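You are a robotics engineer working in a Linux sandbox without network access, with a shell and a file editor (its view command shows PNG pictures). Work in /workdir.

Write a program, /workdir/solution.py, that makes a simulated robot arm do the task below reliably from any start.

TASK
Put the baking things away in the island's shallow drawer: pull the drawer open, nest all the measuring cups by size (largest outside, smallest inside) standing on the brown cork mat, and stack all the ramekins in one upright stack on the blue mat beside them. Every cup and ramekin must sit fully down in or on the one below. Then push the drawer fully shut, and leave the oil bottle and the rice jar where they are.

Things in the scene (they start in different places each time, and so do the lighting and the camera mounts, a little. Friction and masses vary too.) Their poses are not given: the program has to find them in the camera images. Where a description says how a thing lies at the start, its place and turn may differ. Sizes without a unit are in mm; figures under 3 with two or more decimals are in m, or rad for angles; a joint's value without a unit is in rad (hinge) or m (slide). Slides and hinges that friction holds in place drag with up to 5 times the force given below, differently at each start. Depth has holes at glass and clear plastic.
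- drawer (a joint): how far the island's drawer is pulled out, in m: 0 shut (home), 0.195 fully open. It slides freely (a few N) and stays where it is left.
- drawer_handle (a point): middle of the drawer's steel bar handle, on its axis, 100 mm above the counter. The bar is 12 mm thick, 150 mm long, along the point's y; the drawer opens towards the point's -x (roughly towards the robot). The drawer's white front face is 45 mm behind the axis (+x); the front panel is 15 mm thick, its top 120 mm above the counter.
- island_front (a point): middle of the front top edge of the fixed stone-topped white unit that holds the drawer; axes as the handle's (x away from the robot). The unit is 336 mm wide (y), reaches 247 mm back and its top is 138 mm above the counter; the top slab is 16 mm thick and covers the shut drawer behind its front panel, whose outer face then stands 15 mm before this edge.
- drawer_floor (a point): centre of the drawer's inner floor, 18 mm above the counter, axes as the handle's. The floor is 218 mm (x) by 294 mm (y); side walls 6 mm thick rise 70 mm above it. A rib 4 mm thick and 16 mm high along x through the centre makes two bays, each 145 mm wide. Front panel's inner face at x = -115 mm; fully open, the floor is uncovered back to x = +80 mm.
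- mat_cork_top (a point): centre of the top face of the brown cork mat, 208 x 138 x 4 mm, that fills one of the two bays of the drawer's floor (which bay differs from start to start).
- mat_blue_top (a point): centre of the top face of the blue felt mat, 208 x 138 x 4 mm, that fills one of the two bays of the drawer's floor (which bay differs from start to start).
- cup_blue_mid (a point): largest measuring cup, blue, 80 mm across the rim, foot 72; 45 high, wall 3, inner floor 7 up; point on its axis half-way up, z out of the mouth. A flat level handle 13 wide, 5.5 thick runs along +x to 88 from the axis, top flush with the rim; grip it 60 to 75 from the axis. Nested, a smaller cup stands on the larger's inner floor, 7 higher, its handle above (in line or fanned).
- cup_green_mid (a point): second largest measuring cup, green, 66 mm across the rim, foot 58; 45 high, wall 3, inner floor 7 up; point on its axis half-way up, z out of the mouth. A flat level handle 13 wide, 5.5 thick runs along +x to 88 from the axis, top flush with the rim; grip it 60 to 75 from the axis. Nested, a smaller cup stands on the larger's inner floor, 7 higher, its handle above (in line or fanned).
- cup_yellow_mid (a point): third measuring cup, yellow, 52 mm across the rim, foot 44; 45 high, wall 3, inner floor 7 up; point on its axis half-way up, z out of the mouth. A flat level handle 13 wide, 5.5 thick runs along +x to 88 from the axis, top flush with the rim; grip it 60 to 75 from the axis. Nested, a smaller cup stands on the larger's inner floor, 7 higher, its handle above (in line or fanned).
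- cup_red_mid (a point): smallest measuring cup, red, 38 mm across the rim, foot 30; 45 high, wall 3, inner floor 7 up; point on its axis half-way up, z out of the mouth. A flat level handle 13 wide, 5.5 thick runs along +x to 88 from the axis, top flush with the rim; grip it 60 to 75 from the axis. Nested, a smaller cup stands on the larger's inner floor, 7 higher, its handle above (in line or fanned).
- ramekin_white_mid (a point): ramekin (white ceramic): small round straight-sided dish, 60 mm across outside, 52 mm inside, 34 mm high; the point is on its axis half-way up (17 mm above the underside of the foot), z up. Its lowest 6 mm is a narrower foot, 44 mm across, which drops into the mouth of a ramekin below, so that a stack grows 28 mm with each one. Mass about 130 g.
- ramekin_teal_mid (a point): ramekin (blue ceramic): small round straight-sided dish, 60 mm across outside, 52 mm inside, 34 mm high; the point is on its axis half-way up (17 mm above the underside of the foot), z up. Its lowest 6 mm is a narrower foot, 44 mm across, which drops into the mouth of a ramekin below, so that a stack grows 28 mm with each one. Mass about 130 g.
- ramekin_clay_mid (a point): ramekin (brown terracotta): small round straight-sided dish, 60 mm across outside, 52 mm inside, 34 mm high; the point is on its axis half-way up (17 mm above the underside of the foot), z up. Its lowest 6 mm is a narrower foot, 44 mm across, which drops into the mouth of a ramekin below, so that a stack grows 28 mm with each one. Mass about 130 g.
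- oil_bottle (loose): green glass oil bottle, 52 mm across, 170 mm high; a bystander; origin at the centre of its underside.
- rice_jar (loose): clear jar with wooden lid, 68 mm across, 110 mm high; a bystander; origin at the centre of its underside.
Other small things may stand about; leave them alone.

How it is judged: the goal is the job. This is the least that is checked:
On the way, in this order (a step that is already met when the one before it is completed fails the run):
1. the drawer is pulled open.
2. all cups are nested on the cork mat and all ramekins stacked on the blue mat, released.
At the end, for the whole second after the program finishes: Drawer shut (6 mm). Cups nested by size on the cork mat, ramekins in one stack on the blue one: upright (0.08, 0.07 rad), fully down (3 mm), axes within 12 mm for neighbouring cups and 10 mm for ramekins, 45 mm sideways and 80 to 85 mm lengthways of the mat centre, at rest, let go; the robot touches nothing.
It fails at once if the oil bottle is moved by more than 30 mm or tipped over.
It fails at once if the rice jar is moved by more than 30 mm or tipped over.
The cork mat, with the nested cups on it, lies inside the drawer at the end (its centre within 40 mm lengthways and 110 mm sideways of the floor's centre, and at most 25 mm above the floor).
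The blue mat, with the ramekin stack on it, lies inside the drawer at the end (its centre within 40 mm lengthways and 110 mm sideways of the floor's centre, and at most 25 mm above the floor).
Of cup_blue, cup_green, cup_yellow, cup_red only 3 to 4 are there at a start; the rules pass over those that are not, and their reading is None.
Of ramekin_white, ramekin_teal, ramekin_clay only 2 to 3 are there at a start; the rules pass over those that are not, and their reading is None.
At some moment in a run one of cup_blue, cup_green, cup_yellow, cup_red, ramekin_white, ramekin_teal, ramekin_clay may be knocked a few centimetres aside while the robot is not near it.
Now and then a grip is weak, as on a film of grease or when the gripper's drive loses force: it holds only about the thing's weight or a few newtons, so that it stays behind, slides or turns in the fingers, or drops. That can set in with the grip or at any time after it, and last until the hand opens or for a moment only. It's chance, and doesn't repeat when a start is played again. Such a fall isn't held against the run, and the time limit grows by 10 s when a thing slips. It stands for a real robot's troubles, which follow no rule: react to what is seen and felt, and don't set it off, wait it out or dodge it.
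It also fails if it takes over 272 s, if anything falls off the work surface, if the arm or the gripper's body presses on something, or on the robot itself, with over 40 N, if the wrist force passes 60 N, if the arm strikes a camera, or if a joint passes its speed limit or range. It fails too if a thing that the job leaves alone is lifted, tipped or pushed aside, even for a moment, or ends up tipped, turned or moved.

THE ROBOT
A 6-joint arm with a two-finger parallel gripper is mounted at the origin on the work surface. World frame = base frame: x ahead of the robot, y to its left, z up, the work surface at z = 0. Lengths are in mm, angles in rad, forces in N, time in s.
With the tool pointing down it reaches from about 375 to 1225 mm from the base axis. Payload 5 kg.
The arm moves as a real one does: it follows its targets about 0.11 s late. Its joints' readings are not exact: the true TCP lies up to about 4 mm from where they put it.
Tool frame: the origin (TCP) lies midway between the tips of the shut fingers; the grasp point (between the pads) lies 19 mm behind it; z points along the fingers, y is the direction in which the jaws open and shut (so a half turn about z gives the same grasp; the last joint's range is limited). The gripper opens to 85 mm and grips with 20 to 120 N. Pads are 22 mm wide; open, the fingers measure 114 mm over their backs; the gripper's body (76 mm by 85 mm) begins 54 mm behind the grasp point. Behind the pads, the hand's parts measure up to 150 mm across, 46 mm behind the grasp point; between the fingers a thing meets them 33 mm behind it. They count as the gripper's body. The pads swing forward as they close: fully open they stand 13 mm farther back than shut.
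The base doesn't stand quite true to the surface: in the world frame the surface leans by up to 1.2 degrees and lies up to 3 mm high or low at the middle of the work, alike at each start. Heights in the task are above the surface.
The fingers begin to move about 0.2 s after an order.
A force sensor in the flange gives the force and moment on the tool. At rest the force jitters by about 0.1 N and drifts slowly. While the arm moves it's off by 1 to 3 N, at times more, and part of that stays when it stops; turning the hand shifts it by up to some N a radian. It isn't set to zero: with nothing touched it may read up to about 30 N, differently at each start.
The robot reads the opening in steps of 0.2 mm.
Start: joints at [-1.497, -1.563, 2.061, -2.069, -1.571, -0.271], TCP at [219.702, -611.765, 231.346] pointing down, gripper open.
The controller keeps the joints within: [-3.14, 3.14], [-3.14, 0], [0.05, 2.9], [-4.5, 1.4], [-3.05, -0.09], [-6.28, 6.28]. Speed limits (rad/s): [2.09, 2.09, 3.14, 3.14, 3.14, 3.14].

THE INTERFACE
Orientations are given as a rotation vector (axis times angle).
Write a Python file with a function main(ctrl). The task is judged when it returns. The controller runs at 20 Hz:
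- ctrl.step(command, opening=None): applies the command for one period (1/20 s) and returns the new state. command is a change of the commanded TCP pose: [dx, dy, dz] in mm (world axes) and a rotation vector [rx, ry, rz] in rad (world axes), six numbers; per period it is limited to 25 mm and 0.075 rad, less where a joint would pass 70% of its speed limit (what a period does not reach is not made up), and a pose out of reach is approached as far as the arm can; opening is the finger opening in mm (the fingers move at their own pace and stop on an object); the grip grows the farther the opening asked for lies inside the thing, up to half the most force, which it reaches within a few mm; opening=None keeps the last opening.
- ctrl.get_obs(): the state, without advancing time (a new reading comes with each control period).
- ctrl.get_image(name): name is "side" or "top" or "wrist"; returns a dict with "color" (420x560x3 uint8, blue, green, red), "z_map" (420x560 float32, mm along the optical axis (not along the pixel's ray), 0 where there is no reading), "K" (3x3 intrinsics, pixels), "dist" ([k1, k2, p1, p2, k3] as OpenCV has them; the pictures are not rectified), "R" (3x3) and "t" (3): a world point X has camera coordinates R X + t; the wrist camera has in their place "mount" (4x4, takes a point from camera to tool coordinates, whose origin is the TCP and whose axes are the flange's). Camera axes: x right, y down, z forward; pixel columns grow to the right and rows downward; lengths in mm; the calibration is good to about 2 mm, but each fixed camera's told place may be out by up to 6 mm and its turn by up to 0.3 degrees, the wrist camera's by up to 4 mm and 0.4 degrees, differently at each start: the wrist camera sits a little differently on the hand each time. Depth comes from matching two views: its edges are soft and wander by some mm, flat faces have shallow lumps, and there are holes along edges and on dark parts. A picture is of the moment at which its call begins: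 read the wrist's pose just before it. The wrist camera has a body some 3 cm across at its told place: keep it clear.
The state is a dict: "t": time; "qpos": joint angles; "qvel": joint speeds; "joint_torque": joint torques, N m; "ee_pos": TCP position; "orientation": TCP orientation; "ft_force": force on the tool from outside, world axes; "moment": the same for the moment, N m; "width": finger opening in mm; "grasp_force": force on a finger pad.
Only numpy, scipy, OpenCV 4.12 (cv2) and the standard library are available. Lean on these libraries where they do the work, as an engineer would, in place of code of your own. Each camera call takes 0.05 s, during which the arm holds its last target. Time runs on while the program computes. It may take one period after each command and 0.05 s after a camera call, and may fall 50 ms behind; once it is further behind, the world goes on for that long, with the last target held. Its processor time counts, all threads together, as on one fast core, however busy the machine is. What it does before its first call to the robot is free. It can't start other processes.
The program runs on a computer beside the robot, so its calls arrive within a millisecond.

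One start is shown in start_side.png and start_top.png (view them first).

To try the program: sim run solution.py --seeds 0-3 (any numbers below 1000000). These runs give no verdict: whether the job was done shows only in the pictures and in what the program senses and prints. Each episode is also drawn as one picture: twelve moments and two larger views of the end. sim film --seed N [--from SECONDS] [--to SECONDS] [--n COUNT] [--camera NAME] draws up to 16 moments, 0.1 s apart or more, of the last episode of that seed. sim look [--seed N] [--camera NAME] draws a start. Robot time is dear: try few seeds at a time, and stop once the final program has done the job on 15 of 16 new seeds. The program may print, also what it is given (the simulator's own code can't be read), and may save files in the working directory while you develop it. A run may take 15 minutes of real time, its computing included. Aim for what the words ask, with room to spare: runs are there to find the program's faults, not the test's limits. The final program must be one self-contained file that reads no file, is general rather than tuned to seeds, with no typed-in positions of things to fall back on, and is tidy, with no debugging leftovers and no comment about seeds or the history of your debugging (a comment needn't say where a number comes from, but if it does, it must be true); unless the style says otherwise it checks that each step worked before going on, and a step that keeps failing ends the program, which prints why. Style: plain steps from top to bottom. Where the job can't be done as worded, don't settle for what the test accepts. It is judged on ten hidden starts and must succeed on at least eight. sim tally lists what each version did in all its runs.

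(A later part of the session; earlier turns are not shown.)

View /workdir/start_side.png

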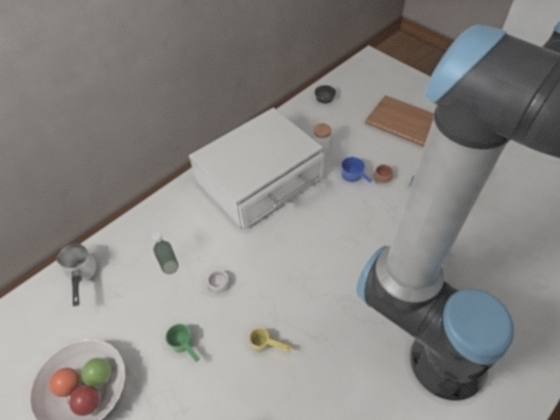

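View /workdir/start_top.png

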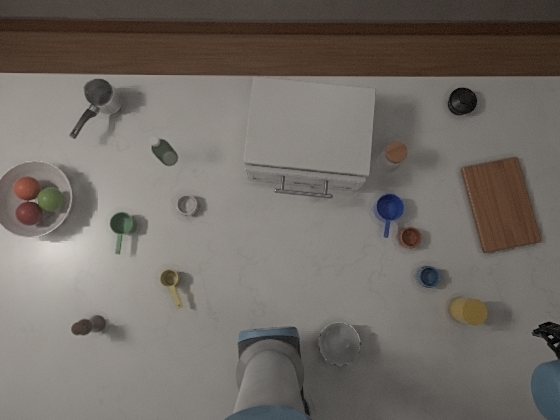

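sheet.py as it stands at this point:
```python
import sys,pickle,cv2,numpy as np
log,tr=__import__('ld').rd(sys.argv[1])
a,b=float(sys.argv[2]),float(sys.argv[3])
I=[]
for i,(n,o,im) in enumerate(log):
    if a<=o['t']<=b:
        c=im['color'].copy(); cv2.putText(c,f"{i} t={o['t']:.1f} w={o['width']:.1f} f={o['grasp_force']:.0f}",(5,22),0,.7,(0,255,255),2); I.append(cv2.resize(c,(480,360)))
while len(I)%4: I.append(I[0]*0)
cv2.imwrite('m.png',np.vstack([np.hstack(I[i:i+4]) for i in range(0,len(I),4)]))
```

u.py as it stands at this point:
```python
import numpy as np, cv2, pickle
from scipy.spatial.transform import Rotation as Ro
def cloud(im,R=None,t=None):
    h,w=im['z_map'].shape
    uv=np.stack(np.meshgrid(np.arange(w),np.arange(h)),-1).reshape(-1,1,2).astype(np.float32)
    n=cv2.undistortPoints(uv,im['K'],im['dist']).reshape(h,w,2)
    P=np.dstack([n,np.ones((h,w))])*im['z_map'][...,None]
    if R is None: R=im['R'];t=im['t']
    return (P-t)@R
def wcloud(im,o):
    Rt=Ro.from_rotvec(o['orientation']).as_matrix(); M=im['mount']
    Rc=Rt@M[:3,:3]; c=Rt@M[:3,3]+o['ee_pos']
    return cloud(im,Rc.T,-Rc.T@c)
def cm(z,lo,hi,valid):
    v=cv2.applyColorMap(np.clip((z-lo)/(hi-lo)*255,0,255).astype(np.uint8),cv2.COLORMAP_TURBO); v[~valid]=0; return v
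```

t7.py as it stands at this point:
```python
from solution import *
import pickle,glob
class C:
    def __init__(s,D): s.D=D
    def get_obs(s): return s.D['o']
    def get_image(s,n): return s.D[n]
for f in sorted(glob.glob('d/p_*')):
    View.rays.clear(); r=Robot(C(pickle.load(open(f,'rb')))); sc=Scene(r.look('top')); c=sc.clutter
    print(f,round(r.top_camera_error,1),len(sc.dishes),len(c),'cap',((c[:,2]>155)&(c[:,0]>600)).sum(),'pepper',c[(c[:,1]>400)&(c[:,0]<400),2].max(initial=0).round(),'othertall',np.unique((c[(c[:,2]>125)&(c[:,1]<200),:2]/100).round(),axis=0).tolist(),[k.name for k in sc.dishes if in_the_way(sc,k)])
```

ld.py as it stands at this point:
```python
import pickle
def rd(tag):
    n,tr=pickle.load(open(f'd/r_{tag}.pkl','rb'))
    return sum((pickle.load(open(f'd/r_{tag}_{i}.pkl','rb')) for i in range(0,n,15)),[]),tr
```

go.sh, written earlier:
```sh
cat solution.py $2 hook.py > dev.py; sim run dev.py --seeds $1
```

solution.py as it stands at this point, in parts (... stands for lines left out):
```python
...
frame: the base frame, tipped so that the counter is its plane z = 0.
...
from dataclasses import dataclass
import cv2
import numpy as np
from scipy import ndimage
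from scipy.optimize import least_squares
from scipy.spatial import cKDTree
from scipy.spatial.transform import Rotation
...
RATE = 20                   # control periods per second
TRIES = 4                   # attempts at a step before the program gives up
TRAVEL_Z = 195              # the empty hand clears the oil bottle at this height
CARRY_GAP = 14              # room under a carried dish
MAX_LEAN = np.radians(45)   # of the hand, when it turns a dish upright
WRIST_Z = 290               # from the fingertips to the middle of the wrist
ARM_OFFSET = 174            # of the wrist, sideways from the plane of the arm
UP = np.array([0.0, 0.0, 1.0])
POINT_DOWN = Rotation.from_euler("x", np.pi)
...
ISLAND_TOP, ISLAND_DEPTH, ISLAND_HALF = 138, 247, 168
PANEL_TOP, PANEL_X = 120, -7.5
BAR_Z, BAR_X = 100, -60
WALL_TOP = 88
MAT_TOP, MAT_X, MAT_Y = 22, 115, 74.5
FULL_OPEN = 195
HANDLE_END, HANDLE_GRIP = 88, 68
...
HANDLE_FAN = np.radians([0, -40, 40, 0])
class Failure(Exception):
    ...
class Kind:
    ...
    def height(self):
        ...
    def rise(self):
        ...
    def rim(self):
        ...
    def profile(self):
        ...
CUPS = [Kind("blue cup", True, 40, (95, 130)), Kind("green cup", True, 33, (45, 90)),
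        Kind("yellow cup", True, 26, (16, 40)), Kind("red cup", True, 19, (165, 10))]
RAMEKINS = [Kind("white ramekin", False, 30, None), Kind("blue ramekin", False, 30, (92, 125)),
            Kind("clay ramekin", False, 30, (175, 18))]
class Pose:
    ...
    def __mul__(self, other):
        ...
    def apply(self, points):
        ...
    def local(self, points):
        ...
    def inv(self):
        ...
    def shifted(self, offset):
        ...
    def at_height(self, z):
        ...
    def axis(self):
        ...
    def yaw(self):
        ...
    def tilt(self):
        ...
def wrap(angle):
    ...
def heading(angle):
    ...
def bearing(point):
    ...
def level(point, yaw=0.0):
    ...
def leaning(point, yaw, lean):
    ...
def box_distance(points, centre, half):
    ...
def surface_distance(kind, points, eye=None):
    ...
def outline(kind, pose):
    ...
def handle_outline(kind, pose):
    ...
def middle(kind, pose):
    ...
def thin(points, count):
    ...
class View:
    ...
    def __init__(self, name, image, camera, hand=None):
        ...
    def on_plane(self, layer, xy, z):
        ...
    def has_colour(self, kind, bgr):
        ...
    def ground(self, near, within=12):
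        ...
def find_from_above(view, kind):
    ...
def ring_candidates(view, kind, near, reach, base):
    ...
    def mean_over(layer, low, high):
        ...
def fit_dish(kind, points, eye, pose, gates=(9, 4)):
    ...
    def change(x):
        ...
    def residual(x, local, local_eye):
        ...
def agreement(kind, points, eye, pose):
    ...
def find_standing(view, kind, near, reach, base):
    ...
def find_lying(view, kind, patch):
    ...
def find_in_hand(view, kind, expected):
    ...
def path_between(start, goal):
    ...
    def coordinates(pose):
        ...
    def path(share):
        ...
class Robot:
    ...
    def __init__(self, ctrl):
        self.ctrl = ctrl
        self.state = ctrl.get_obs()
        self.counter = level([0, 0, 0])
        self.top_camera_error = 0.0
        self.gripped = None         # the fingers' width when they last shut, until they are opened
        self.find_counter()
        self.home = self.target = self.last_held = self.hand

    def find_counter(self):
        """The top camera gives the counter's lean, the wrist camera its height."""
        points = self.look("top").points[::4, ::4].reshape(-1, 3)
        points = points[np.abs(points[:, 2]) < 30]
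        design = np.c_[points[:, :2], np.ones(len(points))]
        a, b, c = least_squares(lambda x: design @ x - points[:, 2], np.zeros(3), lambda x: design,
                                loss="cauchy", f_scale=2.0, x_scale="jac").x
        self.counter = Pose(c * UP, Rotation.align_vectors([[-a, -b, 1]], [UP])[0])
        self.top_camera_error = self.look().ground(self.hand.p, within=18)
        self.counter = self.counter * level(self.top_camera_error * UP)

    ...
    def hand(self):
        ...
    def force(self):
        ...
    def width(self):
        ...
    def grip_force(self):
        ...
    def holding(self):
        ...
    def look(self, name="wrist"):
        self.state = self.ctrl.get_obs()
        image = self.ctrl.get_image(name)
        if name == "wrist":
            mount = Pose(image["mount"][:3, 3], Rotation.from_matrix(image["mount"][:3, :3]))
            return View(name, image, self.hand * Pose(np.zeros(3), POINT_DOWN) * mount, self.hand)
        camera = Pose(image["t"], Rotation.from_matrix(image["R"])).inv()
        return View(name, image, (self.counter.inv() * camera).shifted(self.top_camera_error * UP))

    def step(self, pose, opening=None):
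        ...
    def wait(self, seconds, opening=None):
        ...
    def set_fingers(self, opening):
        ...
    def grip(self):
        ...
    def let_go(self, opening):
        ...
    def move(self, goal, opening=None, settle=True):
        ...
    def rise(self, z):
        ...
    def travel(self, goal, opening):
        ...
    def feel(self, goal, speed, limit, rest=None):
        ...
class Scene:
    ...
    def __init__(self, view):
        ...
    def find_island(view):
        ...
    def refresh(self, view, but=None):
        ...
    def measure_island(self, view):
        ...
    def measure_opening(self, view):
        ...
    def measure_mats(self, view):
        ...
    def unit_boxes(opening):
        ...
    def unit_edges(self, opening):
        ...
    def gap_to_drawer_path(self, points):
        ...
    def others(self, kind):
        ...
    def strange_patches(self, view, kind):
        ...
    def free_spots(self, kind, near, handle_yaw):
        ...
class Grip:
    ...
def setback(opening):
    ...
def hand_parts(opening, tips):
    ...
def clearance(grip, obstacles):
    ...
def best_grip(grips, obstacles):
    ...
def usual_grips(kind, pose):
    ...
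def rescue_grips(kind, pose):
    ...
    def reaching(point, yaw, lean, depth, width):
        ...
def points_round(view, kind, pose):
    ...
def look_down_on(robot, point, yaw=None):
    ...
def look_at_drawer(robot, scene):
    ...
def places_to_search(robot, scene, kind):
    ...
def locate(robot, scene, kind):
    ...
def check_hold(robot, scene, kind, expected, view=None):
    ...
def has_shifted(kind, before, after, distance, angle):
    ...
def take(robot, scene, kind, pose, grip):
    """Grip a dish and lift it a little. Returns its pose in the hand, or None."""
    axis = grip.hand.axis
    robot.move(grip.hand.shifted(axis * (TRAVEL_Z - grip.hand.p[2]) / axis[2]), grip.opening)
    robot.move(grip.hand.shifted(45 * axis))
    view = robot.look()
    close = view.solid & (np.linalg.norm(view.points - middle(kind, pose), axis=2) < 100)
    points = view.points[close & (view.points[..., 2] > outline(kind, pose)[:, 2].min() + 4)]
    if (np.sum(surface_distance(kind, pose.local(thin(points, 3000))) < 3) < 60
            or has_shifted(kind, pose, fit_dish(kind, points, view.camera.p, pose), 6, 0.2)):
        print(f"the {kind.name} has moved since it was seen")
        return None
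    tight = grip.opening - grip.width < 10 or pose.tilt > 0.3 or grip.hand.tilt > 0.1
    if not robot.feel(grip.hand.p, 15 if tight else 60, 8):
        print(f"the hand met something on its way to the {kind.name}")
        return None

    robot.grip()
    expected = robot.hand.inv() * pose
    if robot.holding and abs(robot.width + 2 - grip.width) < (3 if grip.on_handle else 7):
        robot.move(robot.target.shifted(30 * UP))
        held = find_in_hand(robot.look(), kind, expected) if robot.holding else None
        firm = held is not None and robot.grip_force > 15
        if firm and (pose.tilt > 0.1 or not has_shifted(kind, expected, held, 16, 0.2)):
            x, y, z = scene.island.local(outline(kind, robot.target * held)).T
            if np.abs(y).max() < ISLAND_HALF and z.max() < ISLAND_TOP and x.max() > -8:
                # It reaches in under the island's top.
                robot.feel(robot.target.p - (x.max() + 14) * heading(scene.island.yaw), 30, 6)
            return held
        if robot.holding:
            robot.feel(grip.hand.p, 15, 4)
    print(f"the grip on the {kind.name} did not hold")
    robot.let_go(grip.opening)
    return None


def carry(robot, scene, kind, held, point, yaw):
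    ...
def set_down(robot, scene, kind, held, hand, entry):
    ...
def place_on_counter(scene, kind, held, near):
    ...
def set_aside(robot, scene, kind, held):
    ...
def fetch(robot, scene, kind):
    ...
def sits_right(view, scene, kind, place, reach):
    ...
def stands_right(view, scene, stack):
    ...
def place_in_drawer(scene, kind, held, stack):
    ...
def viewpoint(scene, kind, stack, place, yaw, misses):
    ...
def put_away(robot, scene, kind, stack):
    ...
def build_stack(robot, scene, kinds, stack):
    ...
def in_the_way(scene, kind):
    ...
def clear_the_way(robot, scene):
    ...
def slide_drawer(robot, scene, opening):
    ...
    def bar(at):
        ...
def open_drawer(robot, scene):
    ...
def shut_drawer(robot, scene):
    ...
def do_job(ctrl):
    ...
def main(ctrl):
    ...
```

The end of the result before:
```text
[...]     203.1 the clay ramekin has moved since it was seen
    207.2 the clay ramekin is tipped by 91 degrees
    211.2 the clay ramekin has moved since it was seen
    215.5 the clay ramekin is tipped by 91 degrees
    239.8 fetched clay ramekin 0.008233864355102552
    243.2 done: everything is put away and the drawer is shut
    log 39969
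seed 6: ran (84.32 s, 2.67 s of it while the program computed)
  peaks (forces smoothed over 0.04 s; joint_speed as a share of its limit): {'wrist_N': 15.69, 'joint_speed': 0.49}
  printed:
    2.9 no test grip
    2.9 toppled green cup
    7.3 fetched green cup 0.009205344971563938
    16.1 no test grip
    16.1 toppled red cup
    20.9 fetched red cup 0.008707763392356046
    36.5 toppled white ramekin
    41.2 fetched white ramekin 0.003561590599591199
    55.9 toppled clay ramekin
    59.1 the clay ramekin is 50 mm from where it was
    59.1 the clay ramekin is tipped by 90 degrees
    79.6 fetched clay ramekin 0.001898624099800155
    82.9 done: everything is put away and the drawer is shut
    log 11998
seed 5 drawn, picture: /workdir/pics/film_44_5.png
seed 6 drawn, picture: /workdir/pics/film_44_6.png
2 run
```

```bash
cd /workdir; python3 sheet.py 39969 7 8; cp m.png m2.png; python3 sheet.py 39969 55 98; python3 -c "
import cv2,numpy as np
cv2.imwrite('m.png',np.vstack([cv2.imread(f) for f in ('m2.png','m.png')]))"
```

View /workdir/m.png

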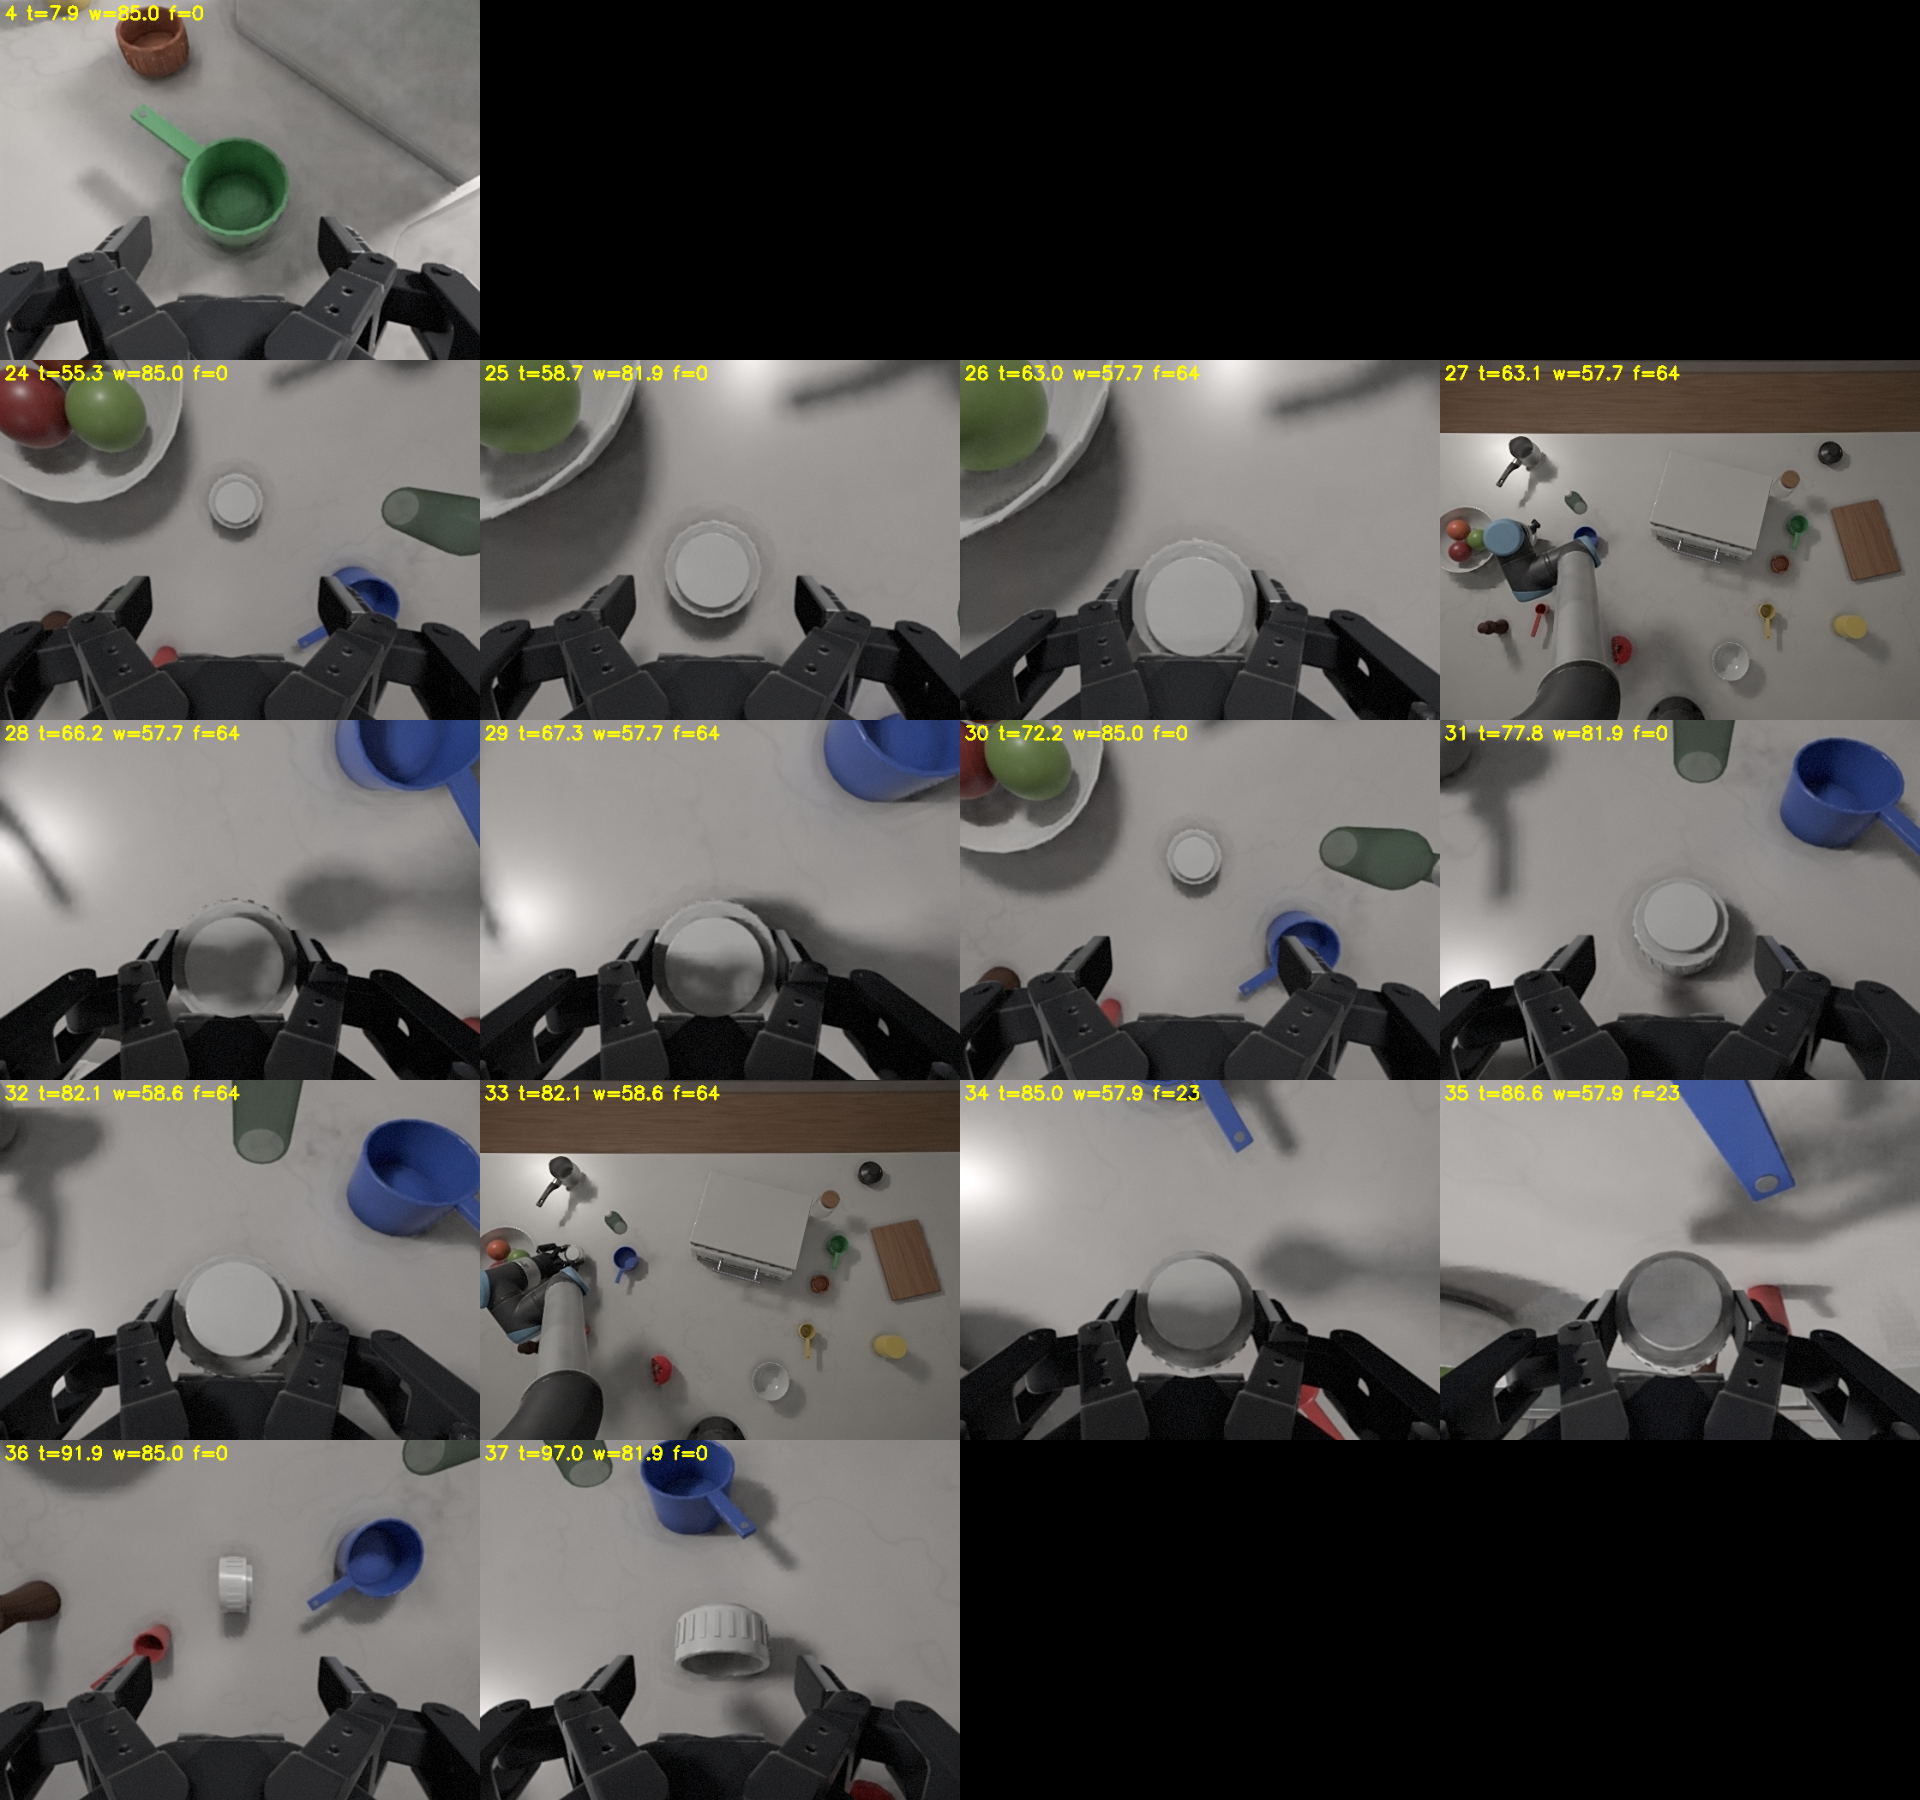

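```bash
cd /workdir; cat > t12.py <<'E'
from u import *
import glob
ims=[]
for f in sorted(glob.glob('d/p_*')):
    D=pickle.load(open(f,'rb')); im=D['wrist']; M=im['mount']; z=im['z_map']
    ok=(z>0)&(cv2.morphologyEx(z,cv2.MORPH_GRADIENT,np.ones((3,3)))<.04*z)
    T=cloud(im,M[:3,:3].T,-M[:3,:3].T@M[:3,3])[ok]; T=T[T[:,2]<0]; T=T*[1,-1,-1]
    x,y,z=T.T
    pad=(z>24)&(z<44)&(abs(x)<6)&(abs(abs(y)-42.7)<8)
    yl,yr=np.median(y[pad&(y>0)]),np.median(y[pad&(y<0)]); y0=(yl+yr)/2
    side=(z>24)&(z<44)&(abs(abs(y-y0)-47)<2.5)&(x>0)
    link=(z>78)&(z<92)&(abs(abs(y-y0)-28)<8)&(x>12)
    x0=np.median(x[side])-11
    pz=(abs(x-x0)<8)&(abs(abs(y-y0)-46.5)<2)&(z>42)&(z<62)
    print(f,round(y0,1),round(yl-yr,1),'x',round(x0,1),side.sum(),round(np.median(x[link])-x0,1),'z',np.median(z[pz]).round(1),pz.sum(),np.percentile(z[(abs(abs(y-y0)-46)<5)&(abs(x-x0)<12)&(z<40)],1).round(1))
    if len(ims)<3:
        a=np.zeros((600,400,3),np.uint8); k=abs(abs(y-y0)-47)<6
        a[np.clip(590-z[k]*6,0,599).astype(int),np.clip(200+x[k]*6,0,399).astype(int)]=cm(abs(y-y0)[k][:,None],41,53,np.ones((k.sum(),1),bool))[:,0]; ims.append(a)
cv2.imwrite('m.png',np.hstack(ims))
E
python3 t12.py
```

View /workdir/m.png

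```text
d/p_11998.pkl -1.8 85.5 x 1.0 519 17.2 z 53.6 27 19.7
d/p_12555.pkl -0.6 85.3 x 2.0 535 17.1 z 47.0 13 14.3
d/p_13947.pkl 0.9 85.1 x 0.5 524 17.0 z 51.8 33 18.0
d/p_18192.pkl -1.5 84.9 x -1.6 548 17.0 z 49.8 17 16.4
d/p_20592.pkl 2.0 85.4 x -0.4 535 17.2 z 51.5 13 17.9
d/p_22487.pkl -1.9 85.6 x -0.9 540 17.0 z 51.9 32 18.6
d/p_25613.pkl 0.6 85.3 x 1.1 517 17.3 z 51.8 19 18.4
d/p_25647.pkl -0.4 85.4 x 2.4 470 17.2 z 53.0 22 19.2
d/p_39969.pkl -1.4 85.3 x 4.1 495 17.0 z 49.5 20 15.8
d/p_41569.pkl -2.4 85.3 x 1.0 512 16.8 z 52.6 24 18.7
d/p_4439.pkl -1.1 85.2 x -1.7 548 17.1 z 50.1 33 16.7
d/p_54489.pkl 1.8 85.4 x -1.2 551 17.1 z 49.1 25 15.2
d/p_63992.pkl -2.2 85.4 x 1.1 566 16.9 z 51.9 27 18.2
d/p_80910.pkl -0.7 85.4 x 1.4 534 17.2 z 52.5 18 18.9
```

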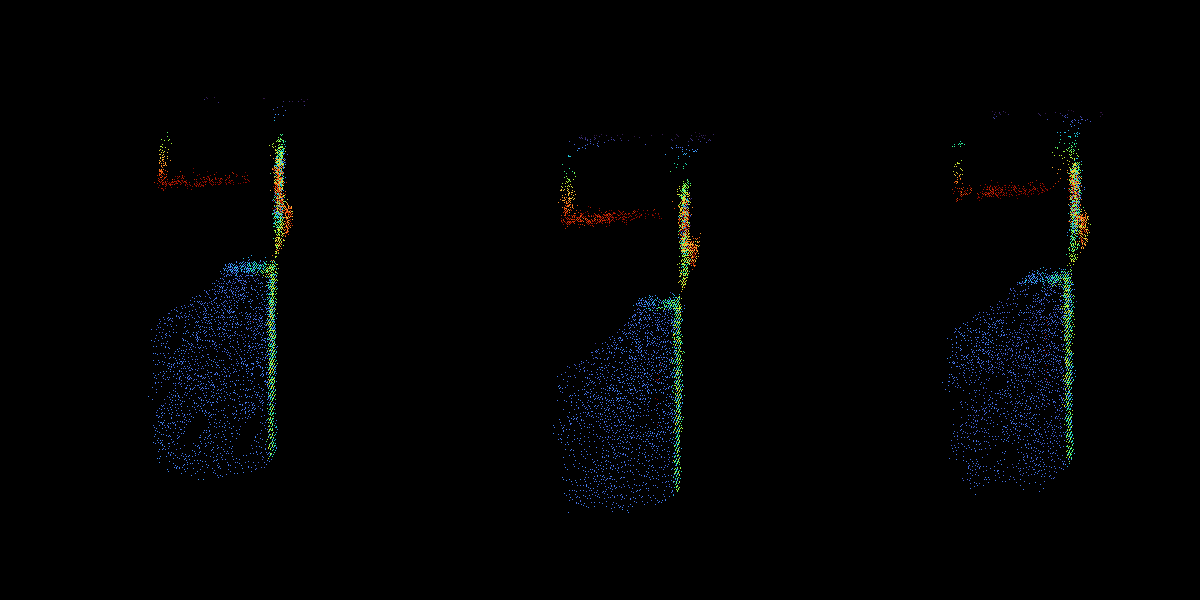

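```bash
cd /workdir; python3 - <<'E'
exec(open('ed.py').read())
rep('''        self.top_camera_error = 0.0
''','''        self.wrist_camera_error = np.zeros(3)
        self.top_camera_error = 0.0
''')
rep('''        self.find_counter()
''','''        self.calibrate_wrist_camera()
        self.find_counter()
''')
rep('''    def find_counter(self):''','''    def calibrate_wrist_camera(self):
        """The open pads are in the picture: where they seem to be shows how the camera's told place is out."""
        view = self.look()
        x, y, z = view.hand.local(view.points[view.solid]).T
        half, top = self.width / 2, 13 + 38
        on_pads = (z > top - 27) & (z < top - 7)
        faces = [on_pads & (np.abs(x) < 6) & (np.abs(y - side * half) < 8) for side in (1, -1)]
        if min(face.sum() for face in faces) < 30:
            return
        dy = np.mean([np.median(y[face]) for face in faces])
        within = np.abs(np.abs(y - dy) - half - 3.5) < 2.5
        edges = within & on_pads & (x > 0)
        dx = np.median(x[edges]) - 11 if edges.sum() > 30 else 0.0
        ends = within & (np.abs(x - dx - 4) < 5.5) & (np.abs(z - top) < 8)
        dz = np.median(z[ends]) - top if ends.sum() > 8 else 0.0
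        self.wrist_camera_error = np.array([dx, dy, dz])

    def find_counter(self):''')
rep("self.hand * Pose(np.zeros(3), POINT_DOWN) * mount","self.hand * Pose(-self.wrist_camera_error, POINT_DOWN) * mount")
rep("pose), 6, 0.2)):","pose), 7, 0.2)):")
save()
E
sed -i "s/print(f,round(r.top_camera_error,1).*/print(f,r.wrist_camera_error.round(1),round(r.counter.local(r.counter.apply([220,-610,0]))[2],1),r.counter.apply([220,-610,0])[2].round(1),len(sc.dishes))/" t7.py; python3 t7.py
(cat fliptest.py; echo "NAMES=['white ramekin','red cup','green cup','yellow cup']") > inj.py; sh go.sh 5 inj.py
```

```text
d/p_11998.pkl [ 1.  -1.8  2.7] -0.0 12.8 6
d/p_12555.pkl [ 2.  -0.6 -3.2] -0.0 13.2 6
d/p_13947.pkl [0.5 0.9 0.8] -0.0 14.4 6
d/p_18192.pkl [-1.6 -1.5 -1.1] -0.0 14.4 6
d/p_20592.pkl [-0.4  2.   0.4] -0.0 13.5 7
d/p_22487.pkl [-0.9 -1.9  0.9] 0.0 13.2 5
d/p_25613.pkl [1.1 0.6 0.9] -0.0 13.8 5
d/p_25647.pkl [ 2.4 -0.4  2.3] -0.0 13.3 7
d/p_39969.pkl [ 4.1 -1.4 -1.7] -0.0 14.0 6
d/p_41569.pkl [ 1.  -2.4  1.6] -0.0 13.4 7
d/p_4439.pkl [-1.7 -1.1 -0.6] -0.0 13.8 7
d/p_54489.pkl [-1.2  1.8 -2.2] 0.0 13.3 6
d/p_63992.pkl [ 1.1 -2.2  1.2] -0.0 13.6 7
d/p_80910.pkl [ 1.4 -0.7  1.6] -0.0 13.4 6
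seed 5: stopped at 69.82 s: the arm or the gripper's body pressed on something with over 40 N (69.82 s, 2.37 s of it while the program computed)
  peaks (forces smoothed over 0.04 s; joint_speed as a share of its limit): {'wrist_N': 15.55, 'joint_speed': 0.59}
  printed:
    17.3 toppled green cup
    24.1 the green cup is 51 mm from where it was
    24.1 the green cup is tipped by 86 degrees
    43.5 the green cup is 38 mm from where it was
    49.2 fetched green cup 0.004682366811723875
    log 41488
seed 5 drawn, picture: /workdir/pics/film_45_5.png
1 run
```

```bash
cd /workdir; sim film --seed 5 --from 60 --to 69.8 --n 8; python3 -c "
from ld import rd
log,tr=rd(41488)
for o,w in tr[-260::12]+tr[-1:]: print(round(o['t'],1),o['ee_pos'].round(),o['qpos'].round(2),round(o['width']))"
```

```text
picture: /workdir/pics/part_0_5.png
56.5 [ 445. -352.  203.] [-0.97 -1.68  2.23 -2.13 -1.59 -0.46] 85
57.1 [ 340. -293.  203.] [-1.1  -1.92  2.4  -2.06 -1.59 -0.38] 85
57.8 [ 342. -295.  203.] [-1.1  -1.93  2.41 -2.07 -1.58 -0.45] 71
58.4 [ 356. -307.  203.] [-1.12 -1.92  2.42 -2.14 -1.52 -0.79] 71
59.0 [ 378. -327.  203.] [-1.19 -1.88  2.4  -2.13 -1.37 -1.4 ] 71
59.6 [ 405. -352.  203.] [-1.22 -1.72  2.25 -1.92 -1.27 -2.12] 71
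60.2 [ 432. -376.  203.] [-1.14 -1.5   2.02 -1.62 -1.35 -2.71] 71
60.8 [ 453. -395.  203.] [-1.03 -1.33  1.82 -1.42 -1.54 -3.06] 71
61.4 [ 465. -405.  203.] [-0.95 -1.26  1.74 -1.35 -1.67 -3.23] 71
62.0 [ 466. -407.  202.] [-0.94 -1.25  1.73 -1.34 -1.69 -3.25] 71
62.6 [ 389. -332.   80.] [-0.97 -1.28  2.04 -1.62 -1.71 -3.27] 71
63.4 [ 373. -317.   56.] [-0.98 -1.28  2.1  -1.68 -1.71 -3.28] 71
64.0 [ 369. -313.   49.] [-0.98 -1.28  2.11 -1.7  -1.71 -3.28] 71
64.6 [ 365. -309.   42.] [-0.98 -1.28  2.13 -1.71 -1.72 -3.28] 71
65.2 [ 360. -305.   35.] [-0.99 -1.27  2.14 -1.73 -1.72 -3.28] 71
65.8 [ 356. -301.   29.] [-0.99 -1.27  2.16 -1.75 -1.72 -3.28] 71
66.4 [ 352. -297.   23.] [-0.99 -1.27  2.17 -1.76 -1.72 -3.28] 71
67.0 [ 352. -297.   32.] [-0.99 -1.28  2.16 -1.75 -1.72 -3.28] 49
67.6 [ 353. -297.   63.] [-0.99 -1.33  2.15 -1.68 -1.72 -3.28] 49
68.2 [ 354. -296.  158.] [-0.99 -1.46  2.09 -1.52 -1.71 -3.29] 49
68.8 [ 354. -296.  158.] [-1.05 -1.77  2.37 -2.05 -1.62 -3.4 ] 49
69.4 [ 354. -296.  157.] [-1.26 -2.02  2.8  -2.91 -1.32 -3.55] 49
69.8 [ 358. -299.  162.] [-1.34 -1.95  2.9  -3.23 -1.2  -3.56] 49
```

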